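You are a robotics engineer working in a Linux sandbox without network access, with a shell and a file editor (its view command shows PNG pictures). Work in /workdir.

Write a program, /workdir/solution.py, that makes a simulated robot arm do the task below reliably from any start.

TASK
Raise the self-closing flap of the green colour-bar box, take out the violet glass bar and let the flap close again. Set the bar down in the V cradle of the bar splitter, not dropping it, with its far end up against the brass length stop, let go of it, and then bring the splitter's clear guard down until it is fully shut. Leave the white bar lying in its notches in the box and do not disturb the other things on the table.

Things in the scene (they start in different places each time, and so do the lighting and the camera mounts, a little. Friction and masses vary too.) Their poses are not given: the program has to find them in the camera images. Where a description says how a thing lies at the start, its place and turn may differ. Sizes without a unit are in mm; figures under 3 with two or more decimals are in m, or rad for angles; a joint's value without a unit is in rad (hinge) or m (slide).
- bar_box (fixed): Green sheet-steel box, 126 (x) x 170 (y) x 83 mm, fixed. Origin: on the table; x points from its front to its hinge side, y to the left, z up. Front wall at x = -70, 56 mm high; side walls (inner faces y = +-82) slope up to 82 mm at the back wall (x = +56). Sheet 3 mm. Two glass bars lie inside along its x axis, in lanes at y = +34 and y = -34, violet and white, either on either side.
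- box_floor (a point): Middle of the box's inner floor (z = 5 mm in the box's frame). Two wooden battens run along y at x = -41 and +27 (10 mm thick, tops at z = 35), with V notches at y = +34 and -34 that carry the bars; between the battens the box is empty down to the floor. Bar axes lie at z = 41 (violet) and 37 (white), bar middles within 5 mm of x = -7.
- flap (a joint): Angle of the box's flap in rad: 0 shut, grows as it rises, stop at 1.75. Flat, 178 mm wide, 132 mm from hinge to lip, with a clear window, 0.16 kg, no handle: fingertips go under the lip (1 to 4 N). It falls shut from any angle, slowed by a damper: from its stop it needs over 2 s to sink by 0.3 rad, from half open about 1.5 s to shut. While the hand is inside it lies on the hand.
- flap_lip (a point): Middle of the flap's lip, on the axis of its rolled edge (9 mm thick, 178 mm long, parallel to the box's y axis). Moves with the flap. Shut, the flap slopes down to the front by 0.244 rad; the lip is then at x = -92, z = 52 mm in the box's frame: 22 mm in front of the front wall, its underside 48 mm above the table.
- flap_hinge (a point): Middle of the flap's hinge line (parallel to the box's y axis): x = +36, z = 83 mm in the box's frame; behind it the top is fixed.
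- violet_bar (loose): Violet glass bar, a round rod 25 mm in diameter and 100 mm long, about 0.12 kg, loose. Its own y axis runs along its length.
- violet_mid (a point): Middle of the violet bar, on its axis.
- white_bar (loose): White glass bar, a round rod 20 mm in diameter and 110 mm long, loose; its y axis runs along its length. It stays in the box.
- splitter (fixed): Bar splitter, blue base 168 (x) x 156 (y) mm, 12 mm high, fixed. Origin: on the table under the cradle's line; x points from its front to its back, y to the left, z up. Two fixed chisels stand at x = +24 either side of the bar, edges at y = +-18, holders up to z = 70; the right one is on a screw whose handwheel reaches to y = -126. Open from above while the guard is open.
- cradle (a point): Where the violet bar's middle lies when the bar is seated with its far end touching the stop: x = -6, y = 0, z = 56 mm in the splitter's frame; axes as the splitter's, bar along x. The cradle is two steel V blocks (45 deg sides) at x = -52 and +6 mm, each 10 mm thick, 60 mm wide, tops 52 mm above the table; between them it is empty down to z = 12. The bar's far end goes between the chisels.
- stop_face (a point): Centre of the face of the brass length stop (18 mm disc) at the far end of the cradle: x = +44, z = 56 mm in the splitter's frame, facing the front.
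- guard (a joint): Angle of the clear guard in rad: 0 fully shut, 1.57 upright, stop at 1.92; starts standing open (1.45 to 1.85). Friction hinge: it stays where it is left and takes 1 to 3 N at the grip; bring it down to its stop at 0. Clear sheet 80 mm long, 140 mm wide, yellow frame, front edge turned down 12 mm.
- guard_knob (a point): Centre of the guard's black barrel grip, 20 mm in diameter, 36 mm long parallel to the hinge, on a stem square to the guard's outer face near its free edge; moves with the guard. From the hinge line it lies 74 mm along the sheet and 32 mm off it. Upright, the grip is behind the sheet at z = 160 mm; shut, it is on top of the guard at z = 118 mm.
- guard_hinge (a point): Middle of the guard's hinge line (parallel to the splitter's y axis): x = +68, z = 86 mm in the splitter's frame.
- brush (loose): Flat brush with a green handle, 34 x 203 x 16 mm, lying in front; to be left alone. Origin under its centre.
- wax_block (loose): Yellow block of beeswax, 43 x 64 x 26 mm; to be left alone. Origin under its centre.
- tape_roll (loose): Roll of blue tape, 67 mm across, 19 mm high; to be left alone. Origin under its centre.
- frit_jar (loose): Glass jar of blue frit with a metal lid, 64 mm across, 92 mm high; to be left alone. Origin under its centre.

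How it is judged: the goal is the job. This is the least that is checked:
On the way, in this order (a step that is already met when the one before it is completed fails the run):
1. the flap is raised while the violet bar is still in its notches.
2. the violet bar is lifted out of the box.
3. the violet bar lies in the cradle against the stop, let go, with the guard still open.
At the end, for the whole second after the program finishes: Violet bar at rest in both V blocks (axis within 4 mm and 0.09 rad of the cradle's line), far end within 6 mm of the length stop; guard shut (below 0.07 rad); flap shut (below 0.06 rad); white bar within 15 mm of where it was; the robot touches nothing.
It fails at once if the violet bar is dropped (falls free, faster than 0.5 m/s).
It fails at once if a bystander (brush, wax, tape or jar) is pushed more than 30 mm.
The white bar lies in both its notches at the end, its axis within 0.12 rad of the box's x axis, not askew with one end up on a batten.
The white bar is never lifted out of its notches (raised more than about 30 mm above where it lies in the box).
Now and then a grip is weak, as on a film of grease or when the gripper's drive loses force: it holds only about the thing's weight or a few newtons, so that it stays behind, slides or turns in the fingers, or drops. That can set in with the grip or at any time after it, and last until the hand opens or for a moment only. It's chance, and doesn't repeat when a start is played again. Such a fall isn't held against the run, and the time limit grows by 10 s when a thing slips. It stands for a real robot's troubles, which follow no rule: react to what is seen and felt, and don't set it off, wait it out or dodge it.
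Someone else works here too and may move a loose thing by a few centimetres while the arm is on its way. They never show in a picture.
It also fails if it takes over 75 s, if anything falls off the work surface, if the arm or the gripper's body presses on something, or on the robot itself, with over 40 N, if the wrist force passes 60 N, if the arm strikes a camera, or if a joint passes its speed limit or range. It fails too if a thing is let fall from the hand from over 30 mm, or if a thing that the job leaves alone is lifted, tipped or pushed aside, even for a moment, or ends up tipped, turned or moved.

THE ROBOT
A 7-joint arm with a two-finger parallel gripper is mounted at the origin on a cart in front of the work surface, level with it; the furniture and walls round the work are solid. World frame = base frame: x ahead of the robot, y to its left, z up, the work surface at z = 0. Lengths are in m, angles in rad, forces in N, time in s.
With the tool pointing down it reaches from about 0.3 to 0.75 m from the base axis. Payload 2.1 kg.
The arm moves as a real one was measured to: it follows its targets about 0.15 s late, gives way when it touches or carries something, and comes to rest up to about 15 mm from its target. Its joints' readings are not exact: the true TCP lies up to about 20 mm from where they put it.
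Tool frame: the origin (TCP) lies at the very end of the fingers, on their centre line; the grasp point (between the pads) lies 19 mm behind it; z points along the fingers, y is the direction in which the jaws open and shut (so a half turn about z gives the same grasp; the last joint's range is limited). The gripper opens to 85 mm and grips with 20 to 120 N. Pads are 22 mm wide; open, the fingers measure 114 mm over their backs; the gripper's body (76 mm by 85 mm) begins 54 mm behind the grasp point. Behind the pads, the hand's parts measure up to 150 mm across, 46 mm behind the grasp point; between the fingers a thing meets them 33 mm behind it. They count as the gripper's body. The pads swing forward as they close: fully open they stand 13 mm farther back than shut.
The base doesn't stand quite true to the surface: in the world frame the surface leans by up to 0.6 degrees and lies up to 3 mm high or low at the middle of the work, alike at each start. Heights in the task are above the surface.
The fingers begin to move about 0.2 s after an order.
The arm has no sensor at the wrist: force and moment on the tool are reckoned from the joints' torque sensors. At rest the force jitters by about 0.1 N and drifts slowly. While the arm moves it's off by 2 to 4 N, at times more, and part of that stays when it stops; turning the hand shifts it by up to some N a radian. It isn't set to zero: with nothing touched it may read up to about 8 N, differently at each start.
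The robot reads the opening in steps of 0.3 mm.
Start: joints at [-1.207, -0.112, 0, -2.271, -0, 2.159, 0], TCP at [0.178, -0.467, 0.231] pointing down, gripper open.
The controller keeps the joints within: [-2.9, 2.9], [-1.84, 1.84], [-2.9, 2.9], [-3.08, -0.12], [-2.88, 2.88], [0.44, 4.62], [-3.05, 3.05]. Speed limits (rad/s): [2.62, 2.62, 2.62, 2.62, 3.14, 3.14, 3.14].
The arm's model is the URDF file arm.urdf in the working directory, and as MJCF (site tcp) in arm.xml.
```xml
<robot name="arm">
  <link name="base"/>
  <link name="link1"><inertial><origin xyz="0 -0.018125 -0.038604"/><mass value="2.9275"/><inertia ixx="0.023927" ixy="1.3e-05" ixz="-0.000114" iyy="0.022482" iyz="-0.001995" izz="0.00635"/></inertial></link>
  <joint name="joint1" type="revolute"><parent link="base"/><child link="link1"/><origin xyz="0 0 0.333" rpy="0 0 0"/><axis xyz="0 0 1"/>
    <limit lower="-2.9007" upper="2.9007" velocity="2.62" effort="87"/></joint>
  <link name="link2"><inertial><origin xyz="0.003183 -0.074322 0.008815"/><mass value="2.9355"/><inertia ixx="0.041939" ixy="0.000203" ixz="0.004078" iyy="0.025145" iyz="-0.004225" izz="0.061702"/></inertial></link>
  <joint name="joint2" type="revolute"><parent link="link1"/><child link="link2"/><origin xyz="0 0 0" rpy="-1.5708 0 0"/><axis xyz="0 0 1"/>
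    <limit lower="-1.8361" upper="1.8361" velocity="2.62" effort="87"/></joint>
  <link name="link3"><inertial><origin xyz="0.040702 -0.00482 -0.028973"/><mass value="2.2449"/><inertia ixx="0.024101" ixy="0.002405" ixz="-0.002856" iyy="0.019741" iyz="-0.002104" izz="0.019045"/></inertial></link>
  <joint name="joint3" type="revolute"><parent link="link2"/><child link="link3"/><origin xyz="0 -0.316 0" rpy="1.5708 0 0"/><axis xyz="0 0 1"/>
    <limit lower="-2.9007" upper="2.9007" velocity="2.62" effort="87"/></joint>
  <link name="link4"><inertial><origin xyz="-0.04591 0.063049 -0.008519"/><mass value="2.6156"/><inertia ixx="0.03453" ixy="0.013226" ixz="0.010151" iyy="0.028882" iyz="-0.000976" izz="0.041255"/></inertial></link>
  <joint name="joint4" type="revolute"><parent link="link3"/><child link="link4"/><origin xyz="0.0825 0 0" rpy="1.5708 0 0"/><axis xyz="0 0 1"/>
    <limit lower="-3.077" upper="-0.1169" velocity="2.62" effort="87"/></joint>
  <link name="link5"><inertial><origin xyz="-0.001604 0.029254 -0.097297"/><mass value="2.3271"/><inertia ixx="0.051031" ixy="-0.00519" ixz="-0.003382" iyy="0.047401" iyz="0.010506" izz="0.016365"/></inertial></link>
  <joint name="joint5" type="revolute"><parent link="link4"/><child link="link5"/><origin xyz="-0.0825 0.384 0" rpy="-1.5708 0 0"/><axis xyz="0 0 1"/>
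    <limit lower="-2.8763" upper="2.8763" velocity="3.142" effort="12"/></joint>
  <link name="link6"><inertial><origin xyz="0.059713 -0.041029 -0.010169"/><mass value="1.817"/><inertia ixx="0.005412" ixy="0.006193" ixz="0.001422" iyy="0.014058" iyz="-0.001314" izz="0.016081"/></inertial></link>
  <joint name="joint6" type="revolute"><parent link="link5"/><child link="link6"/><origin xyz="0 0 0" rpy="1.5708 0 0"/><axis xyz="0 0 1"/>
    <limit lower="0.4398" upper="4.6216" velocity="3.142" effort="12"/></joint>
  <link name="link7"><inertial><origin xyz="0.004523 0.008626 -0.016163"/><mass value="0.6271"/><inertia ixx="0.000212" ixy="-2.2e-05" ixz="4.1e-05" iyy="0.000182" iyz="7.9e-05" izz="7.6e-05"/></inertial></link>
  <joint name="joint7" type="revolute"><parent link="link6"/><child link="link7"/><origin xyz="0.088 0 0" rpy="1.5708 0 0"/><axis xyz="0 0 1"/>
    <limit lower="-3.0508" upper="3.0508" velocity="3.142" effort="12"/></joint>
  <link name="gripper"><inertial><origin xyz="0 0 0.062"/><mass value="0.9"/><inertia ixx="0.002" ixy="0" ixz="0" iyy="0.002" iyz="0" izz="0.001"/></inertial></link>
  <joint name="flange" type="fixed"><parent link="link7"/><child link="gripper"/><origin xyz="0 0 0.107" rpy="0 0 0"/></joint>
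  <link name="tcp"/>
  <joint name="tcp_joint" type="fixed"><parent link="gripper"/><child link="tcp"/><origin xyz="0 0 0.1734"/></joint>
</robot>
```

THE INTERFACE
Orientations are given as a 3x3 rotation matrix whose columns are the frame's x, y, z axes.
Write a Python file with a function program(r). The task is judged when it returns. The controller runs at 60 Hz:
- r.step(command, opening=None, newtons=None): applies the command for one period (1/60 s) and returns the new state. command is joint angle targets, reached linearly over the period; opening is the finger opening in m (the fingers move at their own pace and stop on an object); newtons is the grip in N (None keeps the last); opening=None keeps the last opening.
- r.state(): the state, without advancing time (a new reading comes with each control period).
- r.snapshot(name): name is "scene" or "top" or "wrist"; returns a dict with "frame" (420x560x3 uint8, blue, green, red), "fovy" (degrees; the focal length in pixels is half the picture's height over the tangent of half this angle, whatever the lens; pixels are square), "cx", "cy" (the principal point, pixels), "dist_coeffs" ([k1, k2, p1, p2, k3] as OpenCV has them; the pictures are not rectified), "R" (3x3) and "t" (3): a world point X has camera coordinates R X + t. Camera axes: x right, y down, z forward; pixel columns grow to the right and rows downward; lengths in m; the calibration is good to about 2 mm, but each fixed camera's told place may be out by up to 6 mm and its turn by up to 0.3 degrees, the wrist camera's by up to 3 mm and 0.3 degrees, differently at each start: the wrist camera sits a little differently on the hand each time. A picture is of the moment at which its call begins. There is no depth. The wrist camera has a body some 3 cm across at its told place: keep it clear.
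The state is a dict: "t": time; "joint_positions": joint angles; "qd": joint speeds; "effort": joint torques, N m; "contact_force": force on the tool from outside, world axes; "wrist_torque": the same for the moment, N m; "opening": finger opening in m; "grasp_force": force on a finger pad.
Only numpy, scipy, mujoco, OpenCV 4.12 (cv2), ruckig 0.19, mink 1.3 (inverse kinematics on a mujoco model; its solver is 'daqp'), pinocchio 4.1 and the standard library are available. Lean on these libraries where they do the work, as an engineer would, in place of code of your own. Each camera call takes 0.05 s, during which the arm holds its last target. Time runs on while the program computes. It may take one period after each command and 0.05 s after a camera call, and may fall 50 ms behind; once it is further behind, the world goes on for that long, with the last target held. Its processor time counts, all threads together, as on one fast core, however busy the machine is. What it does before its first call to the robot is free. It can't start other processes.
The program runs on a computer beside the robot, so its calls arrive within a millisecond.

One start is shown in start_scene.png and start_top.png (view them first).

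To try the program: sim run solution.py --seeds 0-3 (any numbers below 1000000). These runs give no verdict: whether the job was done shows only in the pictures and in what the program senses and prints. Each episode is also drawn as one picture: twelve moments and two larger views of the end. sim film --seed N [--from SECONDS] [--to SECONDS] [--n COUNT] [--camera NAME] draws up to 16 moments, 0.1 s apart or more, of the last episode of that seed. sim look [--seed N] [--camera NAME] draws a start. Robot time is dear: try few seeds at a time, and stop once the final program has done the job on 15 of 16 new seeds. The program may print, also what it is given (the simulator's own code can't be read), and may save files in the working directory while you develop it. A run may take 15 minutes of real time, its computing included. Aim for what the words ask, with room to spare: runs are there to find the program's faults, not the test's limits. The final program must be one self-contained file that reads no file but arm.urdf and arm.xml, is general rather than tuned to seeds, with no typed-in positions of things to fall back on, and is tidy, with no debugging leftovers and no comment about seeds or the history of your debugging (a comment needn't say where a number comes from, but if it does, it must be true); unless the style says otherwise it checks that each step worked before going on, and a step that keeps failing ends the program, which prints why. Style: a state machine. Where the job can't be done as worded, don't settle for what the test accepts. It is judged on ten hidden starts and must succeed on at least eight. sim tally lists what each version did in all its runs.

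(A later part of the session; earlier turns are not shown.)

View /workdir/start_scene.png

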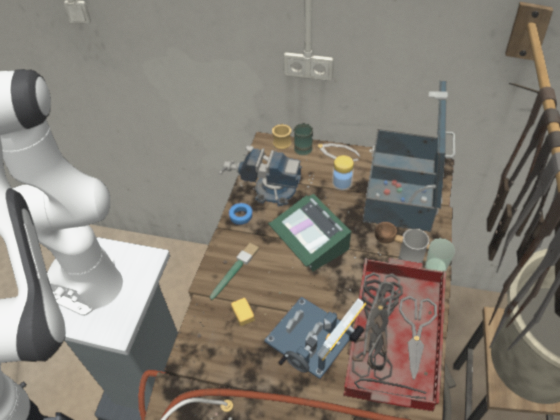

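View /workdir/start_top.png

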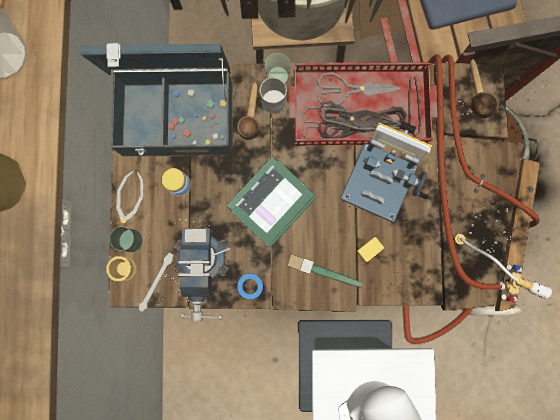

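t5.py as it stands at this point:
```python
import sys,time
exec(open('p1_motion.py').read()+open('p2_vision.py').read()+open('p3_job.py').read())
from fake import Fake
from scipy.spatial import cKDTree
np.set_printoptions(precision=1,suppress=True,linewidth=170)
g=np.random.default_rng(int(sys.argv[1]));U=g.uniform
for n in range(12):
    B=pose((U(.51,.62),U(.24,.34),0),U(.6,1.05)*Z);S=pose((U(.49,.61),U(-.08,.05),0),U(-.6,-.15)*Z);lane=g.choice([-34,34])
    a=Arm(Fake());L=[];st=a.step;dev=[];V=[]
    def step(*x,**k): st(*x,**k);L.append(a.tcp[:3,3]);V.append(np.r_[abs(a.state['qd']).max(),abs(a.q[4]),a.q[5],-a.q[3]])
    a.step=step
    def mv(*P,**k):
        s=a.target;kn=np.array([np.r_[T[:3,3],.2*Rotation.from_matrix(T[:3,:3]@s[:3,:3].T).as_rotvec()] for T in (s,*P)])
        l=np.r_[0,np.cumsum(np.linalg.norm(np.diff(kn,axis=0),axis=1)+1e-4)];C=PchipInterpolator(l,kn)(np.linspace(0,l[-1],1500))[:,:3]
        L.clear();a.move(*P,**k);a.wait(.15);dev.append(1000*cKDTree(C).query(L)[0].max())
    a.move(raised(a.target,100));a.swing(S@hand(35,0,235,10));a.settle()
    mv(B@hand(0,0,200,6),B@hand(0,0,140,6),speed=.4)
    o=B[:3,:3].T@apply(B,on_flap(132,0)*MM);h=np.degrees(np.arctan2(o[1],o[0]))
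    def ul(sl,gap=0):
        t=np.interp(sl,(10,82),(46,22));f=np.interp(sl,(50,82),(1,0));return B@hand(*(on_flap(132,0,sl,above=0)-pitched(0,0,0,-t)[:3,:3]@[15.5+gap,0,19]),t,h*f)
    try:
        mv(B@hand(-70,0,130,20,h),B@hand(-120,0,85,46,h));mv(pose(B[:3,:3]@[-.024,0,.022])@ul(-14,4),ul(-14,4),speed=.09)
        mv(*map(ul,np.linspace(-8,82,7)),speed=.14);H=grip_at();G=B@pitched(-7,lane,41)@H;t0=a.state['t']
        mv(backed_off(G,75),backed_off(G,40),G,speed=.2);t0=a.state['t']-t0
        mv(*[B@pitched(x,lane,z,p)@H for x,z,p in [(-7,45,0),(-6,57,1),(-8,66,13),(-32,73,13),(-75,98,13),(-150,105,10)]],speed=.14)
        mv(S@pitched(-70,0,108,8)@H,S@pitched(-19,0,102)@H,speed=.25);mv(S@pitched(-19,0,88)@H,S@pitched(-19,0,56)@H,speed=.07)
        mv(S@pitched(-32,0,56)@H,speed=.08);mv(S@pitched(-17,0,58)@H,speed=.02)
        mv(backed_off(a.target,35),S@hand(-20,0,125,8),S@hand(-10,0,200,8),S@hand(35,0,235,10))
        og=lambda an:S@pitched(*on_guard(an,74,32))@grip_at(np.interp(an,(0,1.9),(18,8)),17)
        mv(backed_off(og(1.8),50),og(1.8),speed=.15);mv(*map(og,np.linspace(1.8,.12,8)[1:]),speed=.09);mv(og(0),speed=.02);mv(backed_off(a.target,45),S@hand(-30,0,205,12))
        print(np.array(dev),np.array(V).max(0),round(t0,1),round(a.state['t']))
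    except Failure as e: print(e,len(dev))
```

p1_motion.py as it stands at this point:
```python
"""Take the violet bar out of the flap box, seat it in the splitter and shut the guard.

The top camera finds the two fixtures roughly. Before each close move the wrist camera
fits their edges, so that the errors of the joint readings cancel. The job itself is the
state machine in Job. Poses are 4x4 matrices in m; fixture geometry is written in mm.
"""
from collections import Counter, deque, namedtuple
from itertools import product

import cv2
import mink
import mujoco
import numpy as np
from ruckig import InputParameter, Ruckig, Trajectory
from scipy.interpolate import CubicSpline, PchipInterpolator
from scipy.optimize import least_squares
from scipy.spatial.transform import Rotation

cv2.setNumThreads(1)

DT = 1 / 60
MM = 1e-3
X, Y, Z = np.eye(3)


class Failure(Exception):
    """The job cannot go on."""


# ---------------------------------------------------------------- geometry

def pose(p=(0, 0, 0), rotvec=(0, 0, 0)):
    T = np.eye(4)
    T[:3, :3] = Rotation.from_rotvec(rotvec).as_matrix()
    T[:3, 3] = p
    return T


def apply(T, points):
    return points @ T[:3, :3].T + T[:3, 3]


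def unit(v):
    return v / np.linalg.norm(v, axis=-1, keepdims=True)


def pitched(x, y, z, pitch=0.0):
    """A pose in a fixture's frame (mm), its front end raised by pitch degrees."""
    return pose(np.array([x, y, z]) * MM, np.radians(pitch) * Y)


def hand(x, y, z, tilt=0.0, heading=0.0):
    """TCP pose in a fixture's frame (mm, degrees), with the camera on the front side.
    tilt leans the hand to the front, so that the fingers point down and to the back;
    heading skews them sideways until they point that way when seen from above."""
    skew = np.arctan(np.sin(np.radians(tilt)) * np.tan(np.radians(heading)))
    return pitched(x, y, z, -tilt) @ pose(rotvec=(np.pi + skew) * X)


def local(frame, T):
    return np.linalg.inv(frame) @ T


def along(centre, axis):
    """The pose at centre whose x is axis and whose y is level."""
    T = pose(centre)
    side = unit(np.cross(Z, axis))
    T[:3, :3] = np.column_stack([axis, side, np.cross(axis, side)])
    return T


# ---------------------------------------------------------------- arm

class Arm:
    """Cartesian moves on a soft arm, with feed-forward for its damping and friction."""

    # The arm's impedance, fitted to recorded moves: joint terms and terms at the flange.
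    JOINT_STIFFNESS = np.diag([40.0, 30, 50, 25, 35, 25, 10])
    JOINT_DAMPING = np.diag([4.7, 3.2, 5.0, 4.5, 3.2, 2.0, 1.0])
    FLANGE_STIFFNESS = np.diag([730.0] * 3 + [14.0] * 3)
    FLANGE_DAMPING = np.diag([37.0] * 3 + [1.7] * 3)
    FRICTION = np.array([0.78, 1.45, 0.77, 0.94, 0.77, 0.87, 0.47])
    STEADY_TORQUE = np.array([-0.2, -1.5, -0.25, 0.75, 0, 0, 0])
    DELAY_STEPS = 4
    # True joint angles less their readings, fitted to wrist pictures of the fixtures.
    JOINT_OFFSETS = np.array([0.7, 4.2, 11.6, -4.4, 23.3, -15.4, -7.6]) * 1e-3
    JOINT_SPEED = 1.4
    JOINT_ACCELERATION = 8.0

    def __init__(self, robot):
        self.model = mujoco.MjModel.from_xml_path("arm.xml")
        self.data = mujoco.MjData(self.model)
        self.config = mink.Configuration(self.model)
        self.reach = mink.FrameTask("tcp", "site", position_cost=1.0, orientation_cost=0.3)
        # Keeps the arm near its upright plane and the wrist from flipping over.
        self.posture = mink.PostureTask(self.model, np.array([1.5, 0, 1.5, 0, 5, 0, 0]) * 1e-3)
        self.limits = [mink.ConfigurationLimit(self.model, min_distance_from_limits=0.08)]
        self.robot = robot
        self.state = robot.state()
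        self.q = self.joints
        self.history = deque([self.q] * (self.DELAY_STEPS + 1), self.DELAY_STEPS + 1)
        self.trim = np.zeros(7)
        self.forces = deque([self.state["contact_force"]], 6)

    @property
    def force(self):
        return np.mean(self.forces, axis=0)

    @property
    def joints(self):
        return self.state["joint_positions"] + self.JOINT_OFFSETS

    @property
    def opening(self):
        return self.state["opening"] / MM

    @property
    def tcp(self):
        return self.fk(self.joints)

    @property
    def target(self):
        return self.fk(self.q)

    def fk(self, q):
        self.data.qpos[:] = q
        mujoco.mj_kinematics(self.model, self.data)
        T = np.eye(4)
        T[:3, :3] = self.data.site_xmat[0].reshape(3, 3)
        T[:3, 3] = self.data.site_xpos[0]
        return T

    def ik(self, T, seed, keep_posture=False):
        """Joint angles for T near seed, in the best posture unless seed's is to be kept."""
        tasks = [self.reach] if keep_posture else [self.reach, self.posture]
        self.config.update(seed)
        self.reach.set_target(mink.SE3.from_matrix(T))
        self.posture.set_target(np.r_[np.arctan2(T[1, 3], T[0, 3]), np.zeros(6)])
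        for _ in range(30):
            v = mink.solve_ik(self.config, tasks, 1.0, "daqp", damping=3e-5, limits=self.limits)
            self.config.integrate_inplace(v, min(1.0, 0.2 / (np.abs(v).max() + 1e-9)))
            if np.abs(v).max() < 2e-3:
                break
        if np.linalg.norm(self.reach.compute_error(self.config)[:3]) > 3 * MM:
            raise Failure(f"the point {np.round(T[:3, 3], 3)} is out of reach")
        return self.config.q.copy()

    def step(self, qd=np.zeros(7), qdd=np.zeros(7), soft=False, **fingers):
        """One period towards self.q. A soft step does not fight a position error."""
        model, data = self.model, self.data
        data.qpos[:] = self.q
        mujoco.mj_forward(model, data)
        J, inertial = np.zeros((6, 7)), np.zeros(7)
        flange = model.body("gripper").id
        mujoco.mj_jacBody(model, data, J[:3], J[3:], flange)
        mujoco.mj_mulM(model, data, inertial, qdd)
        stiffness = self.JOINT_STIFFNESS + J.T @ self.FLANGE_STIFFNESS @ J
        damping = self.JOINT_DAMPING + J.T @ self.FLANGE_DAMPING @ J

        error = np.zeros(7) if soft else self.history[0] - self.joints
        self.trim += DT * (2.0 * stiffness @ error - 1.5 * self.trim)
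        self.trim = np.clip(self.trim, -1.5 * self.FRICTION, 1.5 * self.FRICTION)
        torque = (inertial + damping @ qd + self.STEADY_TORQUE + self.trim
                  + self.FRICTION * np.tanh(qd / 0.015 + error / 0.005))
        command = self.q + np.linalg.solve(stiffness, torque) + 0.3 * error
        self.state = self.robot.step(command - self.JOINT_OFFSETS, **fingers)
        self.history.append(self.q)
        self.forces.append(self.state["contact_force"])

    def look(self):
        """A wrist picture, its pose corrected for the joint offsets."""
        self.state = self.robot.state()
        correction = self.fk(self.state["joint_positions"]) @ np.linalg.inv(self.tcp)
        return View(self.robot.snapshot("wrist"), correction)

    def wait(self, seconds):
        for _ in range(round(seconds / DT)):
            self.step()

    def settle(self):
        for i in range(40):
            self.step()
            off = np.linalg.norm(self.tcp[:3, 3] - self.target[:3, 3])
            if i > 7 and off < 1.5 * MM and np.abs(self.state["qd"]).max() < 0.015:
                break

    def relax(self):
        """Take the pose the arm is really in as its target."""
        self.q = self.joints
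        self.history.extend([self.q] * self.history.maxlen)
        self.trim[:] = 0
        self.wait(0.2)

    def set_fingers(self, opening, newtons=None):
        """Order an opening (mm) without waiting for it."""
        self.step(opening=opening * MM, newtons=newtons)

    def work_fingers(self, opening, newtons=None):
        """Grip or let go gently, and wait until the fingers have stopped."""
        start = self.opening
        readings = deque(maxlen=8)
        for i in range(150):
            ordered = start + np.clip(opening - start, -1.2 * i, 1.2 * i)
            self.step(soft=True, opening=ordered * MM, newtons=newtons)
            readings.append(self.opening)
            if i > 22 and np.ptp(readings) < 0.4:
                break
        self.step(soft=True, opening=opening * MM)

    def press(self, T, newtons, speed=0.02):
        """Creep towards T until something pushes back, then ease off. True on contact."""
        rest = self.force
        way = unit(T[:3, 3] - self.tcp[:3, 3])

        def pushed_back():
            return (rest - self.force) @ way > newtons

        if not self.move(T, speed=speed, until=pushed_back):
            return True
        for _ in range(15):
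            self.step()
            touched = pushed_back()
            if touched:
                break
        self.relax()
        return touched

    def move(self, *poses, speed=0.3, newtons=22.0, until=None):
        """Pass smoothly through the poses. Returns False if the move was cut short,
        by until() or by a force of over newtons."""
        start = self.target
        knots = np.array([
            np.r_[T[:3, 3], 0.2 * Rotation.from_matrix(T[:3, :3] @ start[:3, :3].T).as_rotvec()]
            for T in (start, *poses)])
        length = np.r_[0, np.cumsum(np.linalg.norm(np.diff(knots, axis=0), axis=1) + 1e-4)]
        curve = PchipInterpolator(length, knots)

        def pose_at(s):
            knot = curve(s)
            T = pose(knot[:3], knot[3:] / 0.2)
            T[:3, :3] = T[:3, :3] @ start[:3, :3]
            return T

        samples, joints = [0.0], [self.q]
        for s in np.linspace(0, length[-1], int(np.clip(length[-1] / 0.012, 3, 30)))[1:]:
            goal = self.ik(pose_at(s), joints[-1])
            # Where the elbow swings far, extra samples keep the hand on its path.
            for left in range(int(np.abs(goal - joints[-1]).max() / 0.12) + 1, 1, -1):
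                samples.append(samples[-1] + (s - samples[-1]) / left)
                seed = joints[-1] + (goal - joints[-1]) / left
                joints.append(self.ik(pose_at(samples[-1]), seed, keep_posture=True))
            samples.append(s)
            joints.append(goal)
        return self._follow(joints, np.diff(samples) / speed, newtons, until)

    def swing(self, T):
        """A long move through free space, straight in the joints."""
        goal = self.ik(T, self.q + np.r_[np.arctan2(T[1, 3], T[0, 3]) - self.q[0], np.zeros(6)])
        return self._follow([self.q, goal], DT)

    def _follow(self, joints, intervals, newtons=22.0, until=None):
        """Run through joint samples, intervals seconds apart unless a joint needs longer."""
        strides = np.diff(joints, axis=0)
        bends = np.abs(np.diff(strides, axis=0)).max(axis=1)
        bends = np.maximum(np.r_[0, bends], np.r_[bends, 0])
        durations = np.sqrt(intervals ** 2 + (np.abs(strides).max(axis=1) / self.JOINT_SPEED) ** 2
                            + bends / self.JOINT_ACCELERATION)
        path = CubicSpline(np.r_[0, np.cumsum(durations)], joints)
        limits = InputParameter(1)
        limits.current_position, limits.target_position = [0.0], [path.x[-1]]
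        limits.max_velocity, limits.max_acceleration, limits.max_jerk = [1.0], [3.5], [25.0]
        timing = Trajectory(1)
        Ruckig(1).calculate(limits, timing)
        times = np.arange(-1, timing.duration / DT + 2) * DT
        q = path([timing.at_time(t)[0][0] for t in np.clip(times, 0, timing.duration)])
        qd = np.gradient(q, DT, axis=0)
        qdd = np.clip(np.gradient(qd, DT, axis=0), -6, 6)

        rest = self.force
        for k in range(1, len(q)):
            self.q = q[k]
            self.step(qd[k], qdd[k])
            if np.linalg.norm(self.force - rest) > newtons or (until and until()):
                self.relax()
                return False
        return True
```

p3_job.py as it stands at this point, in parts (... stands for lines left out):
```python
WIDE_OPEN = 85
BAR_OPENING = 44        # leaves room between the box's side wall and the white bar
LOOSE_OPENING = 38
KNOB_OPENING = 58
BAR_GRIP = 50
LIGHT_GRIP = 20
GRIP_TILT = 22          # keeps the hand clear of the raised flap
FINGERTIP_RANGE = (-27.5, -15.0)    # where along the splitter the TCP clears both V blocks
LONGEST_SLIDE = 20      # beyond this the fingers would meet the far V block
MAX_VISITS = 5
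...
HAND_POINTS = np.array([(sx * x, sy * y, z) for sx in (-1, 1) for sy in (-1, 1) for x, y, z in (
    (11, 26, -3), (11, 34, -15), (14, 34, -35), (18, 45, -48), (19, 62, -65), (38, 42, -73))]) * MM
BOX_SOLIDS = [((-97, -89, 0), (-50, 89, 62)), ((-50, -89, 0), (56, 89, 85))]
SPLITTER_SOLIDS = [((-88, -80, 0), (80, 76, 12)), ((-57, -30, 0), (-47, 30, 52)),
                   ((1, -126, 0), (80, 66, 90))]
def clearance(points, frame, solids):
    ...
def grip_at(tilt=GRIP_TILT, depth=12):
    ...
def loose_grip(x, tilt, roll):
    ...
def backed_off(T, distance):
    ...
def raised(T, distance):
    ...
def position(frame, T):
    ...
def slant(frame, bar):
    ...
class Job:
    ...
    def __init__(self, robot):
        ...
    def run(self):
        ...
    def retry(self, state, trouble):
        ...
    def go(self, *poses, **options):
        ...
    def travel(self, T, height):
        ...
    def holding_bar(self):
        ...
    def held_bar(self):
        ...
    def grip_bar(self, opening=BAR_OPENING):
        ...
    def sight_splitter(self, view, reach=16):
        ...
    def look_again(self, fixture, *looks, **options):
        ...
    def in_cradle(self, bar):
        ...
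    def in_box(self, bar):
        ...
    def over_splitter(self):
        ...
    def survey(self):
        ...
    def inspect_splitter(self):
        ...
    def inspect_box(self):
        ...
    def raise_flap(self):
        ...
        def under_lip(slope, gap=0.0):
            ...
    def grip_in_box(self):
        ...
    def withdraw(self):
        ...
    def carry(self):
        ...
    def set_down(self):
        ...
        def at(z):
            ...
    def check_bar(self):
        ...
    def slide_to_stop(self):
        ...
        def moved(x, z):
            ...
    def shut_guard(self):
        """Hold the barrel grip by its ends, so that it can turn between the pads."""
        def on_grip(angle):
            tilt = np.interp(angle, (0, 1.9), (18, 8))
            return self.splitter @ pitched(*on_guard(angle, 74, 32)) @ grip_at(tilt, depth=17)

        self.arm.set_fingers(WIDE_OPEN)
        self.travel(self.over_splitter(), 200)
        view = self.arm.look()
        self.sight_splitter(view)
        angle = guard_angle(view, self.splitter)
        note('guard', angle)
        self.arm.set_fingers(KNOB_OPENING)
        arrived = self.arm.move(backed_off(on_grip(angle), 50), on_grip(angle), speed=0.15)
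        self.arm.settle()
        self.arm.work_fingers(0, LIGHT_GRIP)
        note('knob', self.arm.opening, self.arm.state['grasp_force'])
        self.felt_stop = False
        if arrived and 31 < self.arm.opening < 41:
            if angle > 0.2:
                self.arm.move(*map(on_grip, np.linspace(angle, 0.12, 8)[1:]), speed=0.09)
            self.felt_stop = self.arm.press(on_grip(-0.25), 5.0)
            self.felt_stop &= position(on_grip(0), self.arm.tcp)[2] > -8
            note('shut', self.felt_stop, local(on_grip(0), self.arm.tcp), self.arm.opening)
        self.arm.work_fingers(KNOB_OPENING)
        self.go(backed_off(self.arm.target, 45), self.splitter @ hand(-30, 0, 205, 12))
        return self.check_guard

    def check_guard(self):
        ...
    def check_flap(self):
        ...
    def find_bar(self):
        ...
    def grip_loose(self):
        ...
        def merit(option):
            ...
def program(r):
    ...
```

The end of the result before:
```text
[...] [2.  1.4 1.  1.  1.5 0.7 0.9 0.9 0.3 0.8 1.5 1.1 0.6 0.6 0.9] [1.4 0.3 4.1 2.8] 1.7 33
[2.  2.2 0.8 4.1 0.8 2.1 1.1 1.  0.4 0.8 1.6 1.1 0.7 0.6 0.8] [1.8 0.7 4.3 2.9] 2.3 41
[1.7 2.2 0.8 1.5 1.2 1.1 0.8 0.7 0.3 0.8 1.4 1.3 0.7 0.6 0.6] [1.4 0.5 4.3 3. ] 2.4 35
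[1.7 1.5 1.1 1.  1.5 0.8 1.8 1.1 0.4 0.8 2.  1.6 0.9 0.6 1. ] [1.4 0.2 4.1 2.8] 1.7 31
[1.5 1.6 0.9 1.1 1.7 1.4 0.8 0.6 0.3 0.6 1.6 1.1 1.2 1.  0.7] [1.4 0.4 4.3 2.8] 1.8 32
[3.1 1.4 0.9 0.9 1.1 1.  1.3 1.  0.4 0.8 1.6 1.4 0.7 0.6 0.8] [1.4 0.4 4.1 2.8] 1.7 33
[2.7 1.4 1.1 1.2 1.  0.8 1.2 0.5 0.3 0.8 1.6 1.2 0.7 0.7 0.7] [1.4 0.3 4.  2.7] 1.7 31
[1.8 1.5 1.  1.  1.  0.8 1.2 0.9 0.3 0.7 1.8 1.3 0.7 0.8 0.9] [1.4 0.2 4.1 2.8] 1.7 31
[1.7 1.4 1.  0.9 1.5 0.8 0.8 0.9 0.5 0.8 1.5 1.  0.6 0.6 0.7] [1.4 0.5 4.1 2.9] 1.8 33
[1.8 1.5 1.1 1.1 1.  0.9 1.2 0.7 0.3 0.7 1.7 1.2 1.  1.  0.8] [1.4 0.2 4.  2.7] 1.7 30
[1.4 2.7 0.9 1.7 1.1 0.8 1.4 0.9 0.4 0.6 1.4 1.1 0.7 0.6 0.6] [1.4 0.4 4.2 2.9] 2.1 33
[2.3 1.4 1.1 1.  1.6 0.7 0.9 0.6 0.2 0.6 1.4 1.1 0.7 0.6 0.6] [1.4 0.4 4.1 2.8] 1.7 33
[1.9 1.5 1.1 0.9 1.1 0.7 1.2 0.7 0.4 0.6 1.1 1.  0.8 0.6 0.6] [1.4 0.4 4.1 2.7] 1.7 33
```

```bash
cd /workdir; python3 - <<'E'
s=open('p1_motion.py').read()
s=s.replace("""        samples, joints = [0.0], [self.q]
""","""        short = length[-1] < 60 * MM    # too short to rearrange the elbow on the way
        samples, joints = [0.0], [self.q]
""").replace("goal = self.ik(pose_at(s), joints[-1])","goal = self.ik(pose_at(s), joints[-1], keep_posture=short)")
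open('p1_motion.py','w').write(s)
s=open('p3_job.py').read()
s=s.replace("        arrived = self.arm.move(backed_off(on_grip(angle), 50), on_grip(angle), speed=0.15)\n","        self.go(backed_off(on_grip(angle), 50))\n        arrived = self.arm.move(on_grip(angle), speed=0.08, newtons=10)\n")
open('p3_job.py','w').write(s)
E
sed -i 's/mv(backed_off(og(1.8),50),og(1.8),speed=.15)/mv(backed_off(og(1.8),50));mv(og(1.8),speed=.08)/' t5.py
for k in 0 1 2; do python3 t5.py $k > o$k & done; wait; cat o0 o1 o2 | awk '{print}' | cut -c1-130 | sort | tail -36 | awk 'NR%3==0 || /[5-9]\.[0-9] .*\] \[/'; rm o0 o1 o2; cat p3_job.py
```

```text
[1.4 1.4 1.  1.4 1.  0.9 1.1 0.8 0.2 0.7 1.5 1.3 1.3 0.6 0.6 0.8] [1.4 0.2 4.1 2.9] 1.7 31
[1.5 1.5 1.  1.  1.  1.1 1.3 1.  0.3 0.7 1.7 1.4 1.3 0.6 0.9 0.8] [1.4 0.3 4.1 2.9] 1.7 32
[1.7 1.4 1.  0.9 1.5 0.8 0.8 0.9 0.6 0.6 1.3 1.1 1.7 0.8 0.8 0.8] [1.4 0.5 4.1 2.9] 1.8 33
[1.7 1.5 0.9 1.1 1.  0.8 1.7 1.  0.4 0.8 1.9 1.5 1.2 0.8 0.8 0.9] [1.4 0.3 4.2 2.9] 1.9 32
[1.7 2.2 0.8 1.5 1.2 1.1 0.8 0.7 0.2 0.7 1.4 1.3 1.2 0.6 0.7 0.6] [1.4 0.5 4.3 3. ] 2.4 35
[1.8 1.5 1.  0.9 1.7 0.8 1.8 1.  0.5 0.8 2.  1.5 1.2 0.7 0.9 0.9] [1.4 0.3 4.1 2.8] 1.8 32
[1.8 1.6 1.  1.  1.1 1.2 0.8 0.8 0.2 0.6 1.6 1.1 1.2 1.1 0.9 0.7] [1.4 0.2 4.2 2.7] 1.7 32
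[1.9 1.5 1.1 1.2 1.  0.8 1.6 1.  0.3 0.6 1.4 1.1 1.1 0.6 0.8 0.7] [1.4 0.3 4.  2.6] 1.7 32
[2.1 1.4 1.  1.  1.1 1.2 1.  0.6 0.2 0.7 1.4 1.1 1.1 0.9 0.6 0.9] [1.4 0.3 4.3 2.8] 1.8 34
[2.1 1.6 1.1 0.9 1.1 0.8 1.  0.5 0.7 0.7 1.8 1.7 1.2 0.6 0.7 0.7] [1.4 1.2 4.1 2.8] 1.7 36
[2.4 1.3 1.  1.  1.1 0.8 0.8 0.6 0.2 0.9 1.5 2.5 1.3 0.8 0.8 0.8] [1.4 0.6 4.1 2.8] 1.7 35
[3.2 1.4 1.2 1.  1.  0.8 0.9 0.5 0.2 0.7 1.4 1.1 1.  0.8 0.6 0.8] [1.4 0.3 4.1 2.8] 1.7 32


# ---------------------------------------------------------------- the job

WIDE_OPEN = 85
BAR_OPENING = 44        # leaves room between the box's side wall and the white bar
LOOSE_OPENING = 38
KNOB_OPENING = 58
BAR_GRIP = 50
LIGHT_GRIP = 20
GRIP_TILT = 22          # keeps the hand clear of the raised flap
FINGERTIP_RANGE = (-27.5, -15.0)    # where along the splitter the TCP clears both V blocks
LONGEST_SLIDE = 20      # beyond this the fingers would meet the far V block
MAX_VISITS = 5

# Outermost points of the hand at LOOSE_OPENING, and blocks (mm) that enclose the fixtures.
HAND_POINTS = np.array([(sx * x, sy * y, z) for sx in (-1, 1) for sy in (-1, 1) for x, y, z in (
    (11, 26, -3), (11, 34, -15), (14, 34, -35), (18, 45, -48), (19, 62, -65), (38, 42, -73))]) * MM
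BOX_SOLIDS = [((-97, -89, 0), (-50, 89, 62)), ((-50, -89, 0), (56, 89, 85))]
SPLITTER_SOLIDS = [((-88, -80, 0), (80, 76, 12)), ((-57, -30, 0), (-47, 30, 52)),
                   ((1, -126, 0), (80, 66, 90))]


def clearance(points, frame, solids):
    """Roughly how far (mm) the points stay outside the blocks of a fixture at frame."""
    points = apply(np.linalg.inv(frame), points) / MM
    return min(np.maximum(low - points, points - high).max(axis=1).min() for low, high in solids)


def grip_at(tilt=GRIP_TILT, depth=12):
    """The TCP in the frame of a round thing, the fingertips depth mm beyond its axis."""
    return hand(0, 0, 0, tilt) @ pose(depth * MM * Z)


def loose_grip(x, tilt, roll):
    """A shallow grip x mm from the middle of a bar on the table, rolled about its axis."""
    return pose(x * MM * X, np.radians(roll) * X) @ grip_at(tilt, depth=9)


def backed_off(T, distance):
    return T @ pose(-distance * MM * Z)


def raised(T, distance):
    return pose(distance * MM * Z) @ T


def position(frame, T):
    return local(frame, T)[:3, 3] / MM


def slant(frame, bar):
    """The angle in degrees between a bar and the frame's x axis."""
    return np.degrees(np.arccos(min(1.0, abs(frame[:3, 0] @ bar[:3, 0]))))


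class Job:
    """The state machine: each state is a method that returns the next one."""

    def __init__(self, robot):
        self.robot = robot
        self.arm = Arm(robot)
        self.box = self.splitter = self.bar = None
        self.hold = None        # the TCP in the bar's frame while the bar is gripped
        self.felt_stop = False  # whether the guard was felt to come onto its stop
        self.trouble = None

    def run(self):
        visits = Counter()
        state = self.survey
        while state:
            visits[state] += 1
            if visits[state] > MAX_VISITS:
                raise Failure(f"{state.__name__} keeps failing: {self.trouble}")
            print(f"{self.arm.state['t']:5.1f} s  {state.__name__}")
            state = state()

    # ---- helpers

    def retry(self, state, trouble):
        self.trouble = trouble
        print(f"         {trouble}")
        return state

    def go(self, *poses, **options):
        if not self.arm.move(*poses, **options):
            raise Failure("the hand ran into something")

    def travel(self, T, height):
        """Go to T, crossing over no lower than height (mm), and come to rest."""
        ends = (self.arm.target, T)
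        far = np.linalg.norm(ends[0][:2, 3] - ends[1][:2, 3]) > 30 * MM
        over = [raised(end, height - end[2, 3] / MM) for end in ends
                if far and end[2, 3] / MM < height - 10]
        self.go(*over, T, speed=0.4)
        self.arm.settle()

    def holding_bar(self):
        return 18 < self.arm.opening < 30

    def held_bar(self):
        return self.arm.tcp @ np.linalg.inv(self.hold)

    def grip_bar(self, opening=BAR_OPENING):
        """Close on the bar, a second time if the grip feels weak. True if it is held."""
        self.arm.work_fingers(0, BAR_GRIP)
        note('grip', self.arm.opening, self.arm.state['grasp_force'])
        if self.holding_bar() and self.arm.state["grasp_force"] < 0.5 * BAR_GRIP:
            print("         the grip feels weak")
            self.arm.work_fingers(opening)
            self.arm.work_fingers(0, BAR_GRIP)
        return self.holding_bar()

    def sight_splitter(self, view, reach=16):
        found = fit_edges(view, SPLITTER_EDGES, BLUE, self.splitter, reach)
        if found is not None:
            self.splitter = found
        else:
            note('SPLITTER NOT SIGHTED')
        return found is not None

    def look_again(self, fixture, *looks, **options):
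        """A new rough pose of a fixture, from the wrist camera high above it."""
        self.travel(fixture @ hand(0, 0, 300), 230)
        found = find_fixture(self.arm.look(), *looks, **options)
        return fixture if found is None else found

    def in_cradle(self, bar):
        x, y, z = position(self.splitter, bar) - CRADLE
        return -40 < x < 8 and abs(y) < 3.5 and abs(z) < 5 and slant(self.splitter, bar) < 5

    def in_box(self, bar):
        x, y, _ = position(self.box, bar)
        return -90 < x < 56 and abs(y) < 85

    def over_splitter(self):
        return self.splitter @ hand(35, 0, 235, 10)

    # ---- finding things

    def survey(self):
        top = View(self.robot.snapshot("top"))
        self.box = find_fixture(top, 70, BOX_LOOKS)
        self.splitter = find_fixture(top, 12, SPLITTER_LOOKS, apart_from=self.box)
        if self.box is None or self.splitter is None:
            return self.retry(self.survey, "the top camera does not show both fixtures")
        self.go(raised(self.arm.target, 100))
        if not self.arm.swing(self.over_splitter()):
            raise Failure("the arm ran into something")
        return self.inspect_splitter

    def inspect_splitter(self):
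        self.arm.settle()
        view = self.arm.look()
        if not self.sight_splitter(view, reach=40):
            self.splitter = self.look_again(self.splitter, 12, SPLITTER_LOOKS, apart_from=self.box)
            self.travel(self.over_splitter(), 230)
            return self.retry(self.inspect_splitter, "the splitter's edges are not found")
        note('guard', guard_angle(view, self.splitter))
        if guard_angle(view, self.splitter) < 1.3:
            return self.retry(self.inspect_splitter, "the guard does not stand open")
        return self.inspect_box

    def inspect_box(self):
        self.travel(self.box @ hand(0, 0, 140, 6), 200)
        box = fit_edges(self.arm.look(), BOX_FROM_ABOVE, GREEN, self.box, 40)
        if box is None:
            self.box = self.look_again(self.box, 70, BOX_LOOKS)
            return self.retry(self.inspect_box, "the box's edges are not found")
        self.box = box
        return self.raise_flap

    # ---- getting the bar out

    def raise_flap(self):
        # A bar that has slipped may stick out under the flap: hook the lip beside it.
        y = 0.0
        if self.bar is not None and position(self.box, self.bar)[0] < -20:
            y = -np.copysign(50, position(self.box, self.bar)[1])
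        # Leaning this far, the hand has to lie in the arm's own upright plane.
        outward = self.box[:3, :3].T @ apply(self.box, on_flap(FLAP_LENGTH, y) * MM)
        heading = np.degrees(np.arctan2(outward[1], outward[0]))

        def under_lip(slope, gap=0.0):
            """The lip lies on the fingers' upper side, 19 mm from their tips."""
            tilt = np.interp(slope, (10, 82), (46, GRIP_TILT))
            fade = np.interp(slope, (50, 82), (1, 0))
            lip = on_flap(FLAP_LENGTH, y * fade, slope, above=0)
            tips = lip - pitched(0, 0, 0, -tilt)[:3, :3] @ [15.5 + gap, 0, 19]
            return hand(*tips, tilt, heading * fade)

        self.arm.set_fingers(0, LIGHT_GRIP)
        self.go(self.box @ hand(-70, y, 130, 20, heading), self.box @ hand(-120, y, 85, 46, heading))
        self.arm.settle()
        near = fit_edges(self.arm.look(), BOX_FROM_FRONT, GREEN, self.box, 24)
        if near is None:
            note('NEAR FAILED')
            near = self.box
        note('near', local(self.box, near))
        hooked = under_lip(FLAP_SHUT, gap=4)
        if not self.arm.move(near @ pitched(-24, 0, 22) @ hooked, near @ hooked, speed=0.09):
            self.go(self.box @ hand(-125, y, 85, 46, heading))
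            return self.retry(self.raise_flap, "the way under the lip is blocked")
        self.arm.wait(0.1)
        self.go(*[(near if slope < 30 else self.box) @ under_lip(slope)
                  for slope in np.linspace(-8, 82, 7)], speed=0.14)
        self.arm.wait(0.1)
        return self.grip_in_box

    def grip_in_box(self):
        view = self.arm.look()
        if not flap_is_up(view, self.box):
            return self.retry(self.raise_flap, "the flap did not come up")
        bar = locate_bar(view, self.box[2, 3] + 41 * MM)
        if bar is None or not self.in_box(bar):
            return self.retry(self.find_bar, "the violet bar is not in the box")
        note('bar free', local(self.box, bar))
        x, y, z = position(self.box, bar)
        if abs(abs(y) - LANE) < 4 and abs(z - 41) < 14 and x > -20 and slant(self.box, bar) < 8:
            notched = fit_bar(view, self.box @ pitched(x, np.copysign(LANE, y), 41), (10, 2, 0.5, 0.5, 0.5))
            bar = bar if notched is None else notched
        note('bar', local(self.box, bar))
        if slant(self.box, bar) > 40:
            raise Failure("the bar lies across the box, where the fingers cannot take it")
        self.bar = bar
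        pitch = np.degrees(np.arcsin(-bar[2, 0]))
        self.hold = grip_at(max(GRIP_TILT, pitch + 12))
        grip = bar @ self.hold

        self.arm.set_fingers(BAR_OPENING)
        arrived = self.arm.move(backed_off(grip, 75), backed_off(grip, 40), grip, speed=0.2, newtons=15)
        self.arm.wait(0.15)
        if arrived and self.grip_bar():
            note('at', position(bar, self.arm.tcp))
            return self.withdraw
        self.arm.work_fingers(BAR_OPENING)
        self.go(backed_off(grip, 70), self.box @ hand(-140, y, 130, 12), speed=0.15)
        return self.retry(self.find_bar, "the fingers missed the bar")

    def withdraw(self):
        # The bar's far end lies under the fixed top, so it leaves front end first.
        x0, y, z0 = position(self.box, self.bar)
        path = [(-6, 57, 1), (-8, 66, 13), (-32, 73, 13), (-75, 98, 13), (-150, 105, 10)]
        ahead = [(x, z, pitch) for x, z, pitch in path if x < x0 + 15 and z > z0 + 6] or path[-1:]
        poses = [self.box @ pitched(x, y, z, pitch) for x, z, pitch in ahead]
        if not self.arm.move(*[T @ self.hold for T in (raised(self.bar, 4), *poses)], speed=0.14):
            self.arm.wait(0.3)
            self.bar = self.held_bar()
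            return self.retry(self.withdraw, "the hand caught on the way out of the box")
        if not self.holding_bar():
            return self.retry(self.find_bar, "the bar slipped out of the fingers")
        return self.carry

    # ---- seating the bar

    def carry(self):
        self.arm.move(self.splitter @ pitched(-70, 0, 108, 8) @ self.hold,
                      self.splitter @ pitched(-19, 0, 102) @ self.hold,
                      speed=0.25, until=lambda: not self.holding_bar())
        self.arm.settle()
        if not self.holding_bar():
            return self.retry(self.find_bar, "the bar slipped out of the fingers")
        return self.set_down

    def set_down(self):
        view = self.arm.look()
        if not self.sight_splitter(view):
            return self.retry(self.carry, "the splitter's edges are not found")
        expected = self.held_bar()
        bar = fit_bar(view, expected, (20, 3, 6, 20, 1))
        if bar is None:
            return self.retry(self.carry, "the bar cannot be made out in the fingers")
        note('in hand', local(expected, bar))
        self.hold = local(bar, self.arm.tcp)
        # If the bar has turned further than the hand can make up for, the V blocks level it.
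        tilt = np.degrees(np.arctan2(self.hold[0, 2], -self.hold[2, 2]))
        pitch = tilt - np.clip(tilt, -5, 32)
        tips = (pitched(0, 0, 0, pitch) @ self.hold)[0, 3] / MM
        x = min(FINGERTIP_RANGE[1] - tips, -12)
        x = max(x, FINGERTIP_RANGE[0] - tips)
        if not -42 < x < -8 or abs(pitch) > 35:
            raise Failure("the bar has shifted too far in the fingers to be set down")

        def at(z):
            return self.splitter @ pitched(x, 0, z, pitch) @ self.hold

        clear = CRADLE[2] + 5 + 40 * abs(np.tan(np.radians(pitch)))
        touched = (not self.arm.move(at(max(88, clear + 5)), at(clear), speed=0.07, newtons=7)
                   or self.arm.press(at(CRADLE[2] - 7), 12.0 if pitch else 3.5, speed=0.013))
        self.bar = self.held_bar()
        note('down', touched, local(self.splitter, self.bar))
        if self.holding_bar() and position(self.splitter, self.bar)[2] > max(CRADLE[2] + 5, clear - 2):
            self.go(at(102), speed=0.1)
            self.arm.settle()
            return self.retry(self.set_down, "the bar came down on something above the cradle")
        self.arm.work_fingers(BAR_OPENING)
        return self.check_bar

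    def check_bar(self):
        view = self.arm.look()
        self.sight_splitter(view)
        bar = fit_bar(view, self.splitter @ pitched(position(self.splitter, self.bar)[0], 0, CRADLE[2]),
                      (15, 4, 0.5, 4, 4))
        note('seated', None if bar is None else local(self.splitter, bar))
        if bar is None or not self.in_cradle(bar):
            return self.retry(self.find_bar, "the bar does not lie in the cradle")
        self.bar = bar
        if position(self.splitter, bar)[0] < CRADLE[0] - 1.3:
            self.trouble = "the bar does not reach the stop"
            return self.slide_to_stop
        self.go(backed_off(self.arm.target, 35), self.splitter @ hand(-20, 0, 125, 8),
                self.splitter @ hand(-10, 0, 200, 8), self.over_splitter())
        return self.shut_guard

    def slide_to_stop(self):
        """Take the bar nearer its front end and move it up to the stop. It is carried just
        clear of the V blocks, in which it would wedge if it were dragged."""
        gap = CRADLE[0] - position(self.splitter, self.bar)[0]
        grip = grip_at()
        self.go(self.splitter @ pitched(FINGERTIP_RANGE[0] - grip[0, 3] / MM, 0, CRADLE[2]) @ grip,
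                speed=0.08)
        self.arm.wait(0.15)
        self.arm.work_fingers(0, BAR_GRIP)
        self.arm.relax()
        start = self.arm.tcp

        def moved(x, z):
            return pose(self.splitter[:3, :3] @ [x, 0, z] * MM) @ start

        self.arm.move(moved(0, 2.5))
        touched = self.arm.press(moved(min(gap + 5, LONGEST_SLIDE), 2.5), 5.0)
        advance = (position(self.splitter, self.arm.tcp) - position(self.splitter, start))[0]
        self.arm.move(moved(advance, 0.5))
        note('slid', touched, advance, position(self.splitter, self.arm.tcp) - position(self.splitter, start), gap)
        self.bar = self.bar @ pitched(advance, 0, 0)
        self.arm.work_fingers(BAR_OPENING)
        return self.check_bar

    # ---- the guard

    def shut_guard(self):
        """Hold the barrel grip by its ends, so that it can turn between the pads."""
        def on_grip(angle):
            tilt = np.interp(angle, (0, 1.9), (18, 8))
            return self.splitter @ pitched(*on_guard(angle, 74, 32)) @ grip_at(tilt, depth=17)

        self.arm.set_fingers(WIDE_OPEN)
        self.travel(self.over_splitter(), 200)
        view = self.arm.look()
        self.sight_splitter(view)
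        angle = guard_angle(view, self.splitter)
        note('guard', angle)
        self.arm.set_fingers(KNOB_OPENING)
        self.go(backed_off(on_grip(angle), 50))
        arrived = self.arm.move(on_grip(angle), speed=0.08, newtons=10)
        self.arm.settle()
        self.arm.work_fingers(0, LIGHT_GRIP)
        note('knob', self.arm.opening, self.arm.state['grasp_force'])
        self.felt_stop = False
        if arrived and 31 < self.arm.opening < 41:
            if angle > 0.2:
                self.arm.move(*map(on_grip, np.linspace(angle, 0.12, 8)[1:]), speed=0.09)
            self.felt_stop = self.arm.press(on_grip(-0.25), 5.0)
            self.felt_stop &= position(on_grip(0), self.arm.tcp)[2] > -8
            note('shut', self.felt_stop, local(on_grip(0), self.arm.tcp), self.arm.opening)
        self.arm.work_fingers(KNOB_OPENING)
        self.go(backed_off(self.arm.target, 45), self.splitter @ hand(-30, 0, 205, 12))
        return self.check_guard

    def check_guard(self):
        self.arm.settle()
        view = self.arm.look()
        self.sight_splitter(view)
        note('guard', guard_angle(view, self.splitter))
        if not self.felt_stop or guard_angle(view, self.splitter) > 0.07:
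            return self.retry(self.shut_guard, "the guard is not fully shut")
        bar = fit_bar(view, self.splitter @ pitched(*CRADLE), (15, 4, 0.5, 4, 4))
        note('final bar', None if bar is None else local(self.splitter, bar))
        if bar is None or not self.in_cradle(bar) or position(self.splitter, bar)[0] < CRADLE[0] - 5:
            raise Failure("the bar no longer lies against the stop under the shut guard")
        return self.check_flap

    def check_flap(self):
        self.travel(self.box @ hand(0, 0, 160, 6), 190)
        box = fit_edges(self.arm.look(), BOX_FROM_ABOVE, GREEN, self.box, 16)
        lip = pitched(*on_flap(FLAP_LENGTH, 0))
        note('box', None if box is None else position(self.box @ lip, box @ lip))
        if box is None or np.linalg.norm(position(self.box @ lip, box @ lip)) > 4:
            return self.retry(self.check_flap, "the flap has not fallen shut")
        return None

    # ---- after a slip

    def find_bar(self):
        self.arm.move(raised(self.arm.target, max(10, 130 - self.arm.target[2, 3] / MM)))
        self.arm.set_fingers(WIDE_OPEN)
        middle = (self.box[:3, 3] + self.splitter[:3, 3]) / 2
        self.travel(along(middle, unit(middle * [1, 1, 0])) @ hand(-50, 0, 250), 220)
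        for camera in ("wrist", "top", "scene"):
            view = self.arm.look() if camera == "wrist" else View(self.robot.snapshot(camera))
            bar = locate_bar(view, 30 * MM)
            if bar is not None:
                self.bar = bar
                note('found', local(self.box, bar), local(self.splitter, bar))
                return self.raise_flap if self.in_box(bar) else self.grip_loose
        return self.retry(self.find_bar, "no camera shows the violet bar")

    def grip_loose(self):
        level = along(self.bar[:3, 3], unit(self.bar[:3, 0] * [1, 1, 0]))
        self.travel(level @ hand(10, 0, 170 - self.bar[2, 3] / MM, 6), 200)
        bar = locate_bar(self.arm.look(), self.bar[2, 3])
        if bar is None or self.in_box(bar):
            return self.retry(self.find_bar, "the bar is not where it was seen")
        self.bar = bar
        if self.in_cradle(bar):
            self.arm.set_fingers(BAR_OPENING)
            self.go(self.splitter @ hand(-35, 0, 90, GRIP_TILT))
            return self.slide_to_stop

        def merit(option):
            x, tilt, roll = option
            points = apply(bar @ loose_grip(*option), HAND_POINTS)
            room = min(clearance(points, self.box, BOX_SOLIDS),
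                       clearance(points, self.splitter, SPLITTER_SOLIDS))
            return min(room, 8) - 0.1 * abs(x) - 0.05 * abs(tilt - 10) - 0.3 * abs(roll)

        self.hold = loose_grip(*max(product((0, -14, 14), (10, -4, 24), (0, -10, 10)), key=merit))
        grip = bar @ self.hold
        self.arm.set_fingers(LOOSE_OPENING)
        self.go(backed_off(grip, 85))
        if not self.arm.move(backed_off(grip, 6), speed=0.05, newtons=9):
            return self.retry(self.find_bar, "the fingers cannot get down to the bar")
        self.arm.press(grip, 5.0)
        if not self.grip_bar(LOOSE_OPENING):
            self.arm.work_fingers(LOOSE_OPENING)
            return self.retry(self.find_bar, "the fingers missed the bar")
        self.arm.move(raised(self.arm.target, 115 - bar[2, 3] / MM), speed=0.15)
        return self.carry


def program(r):
    try:
        Job(r).run()
    except Failure as reason:
        print(f"stopped: {reason}")
    else:
        print("done")
```

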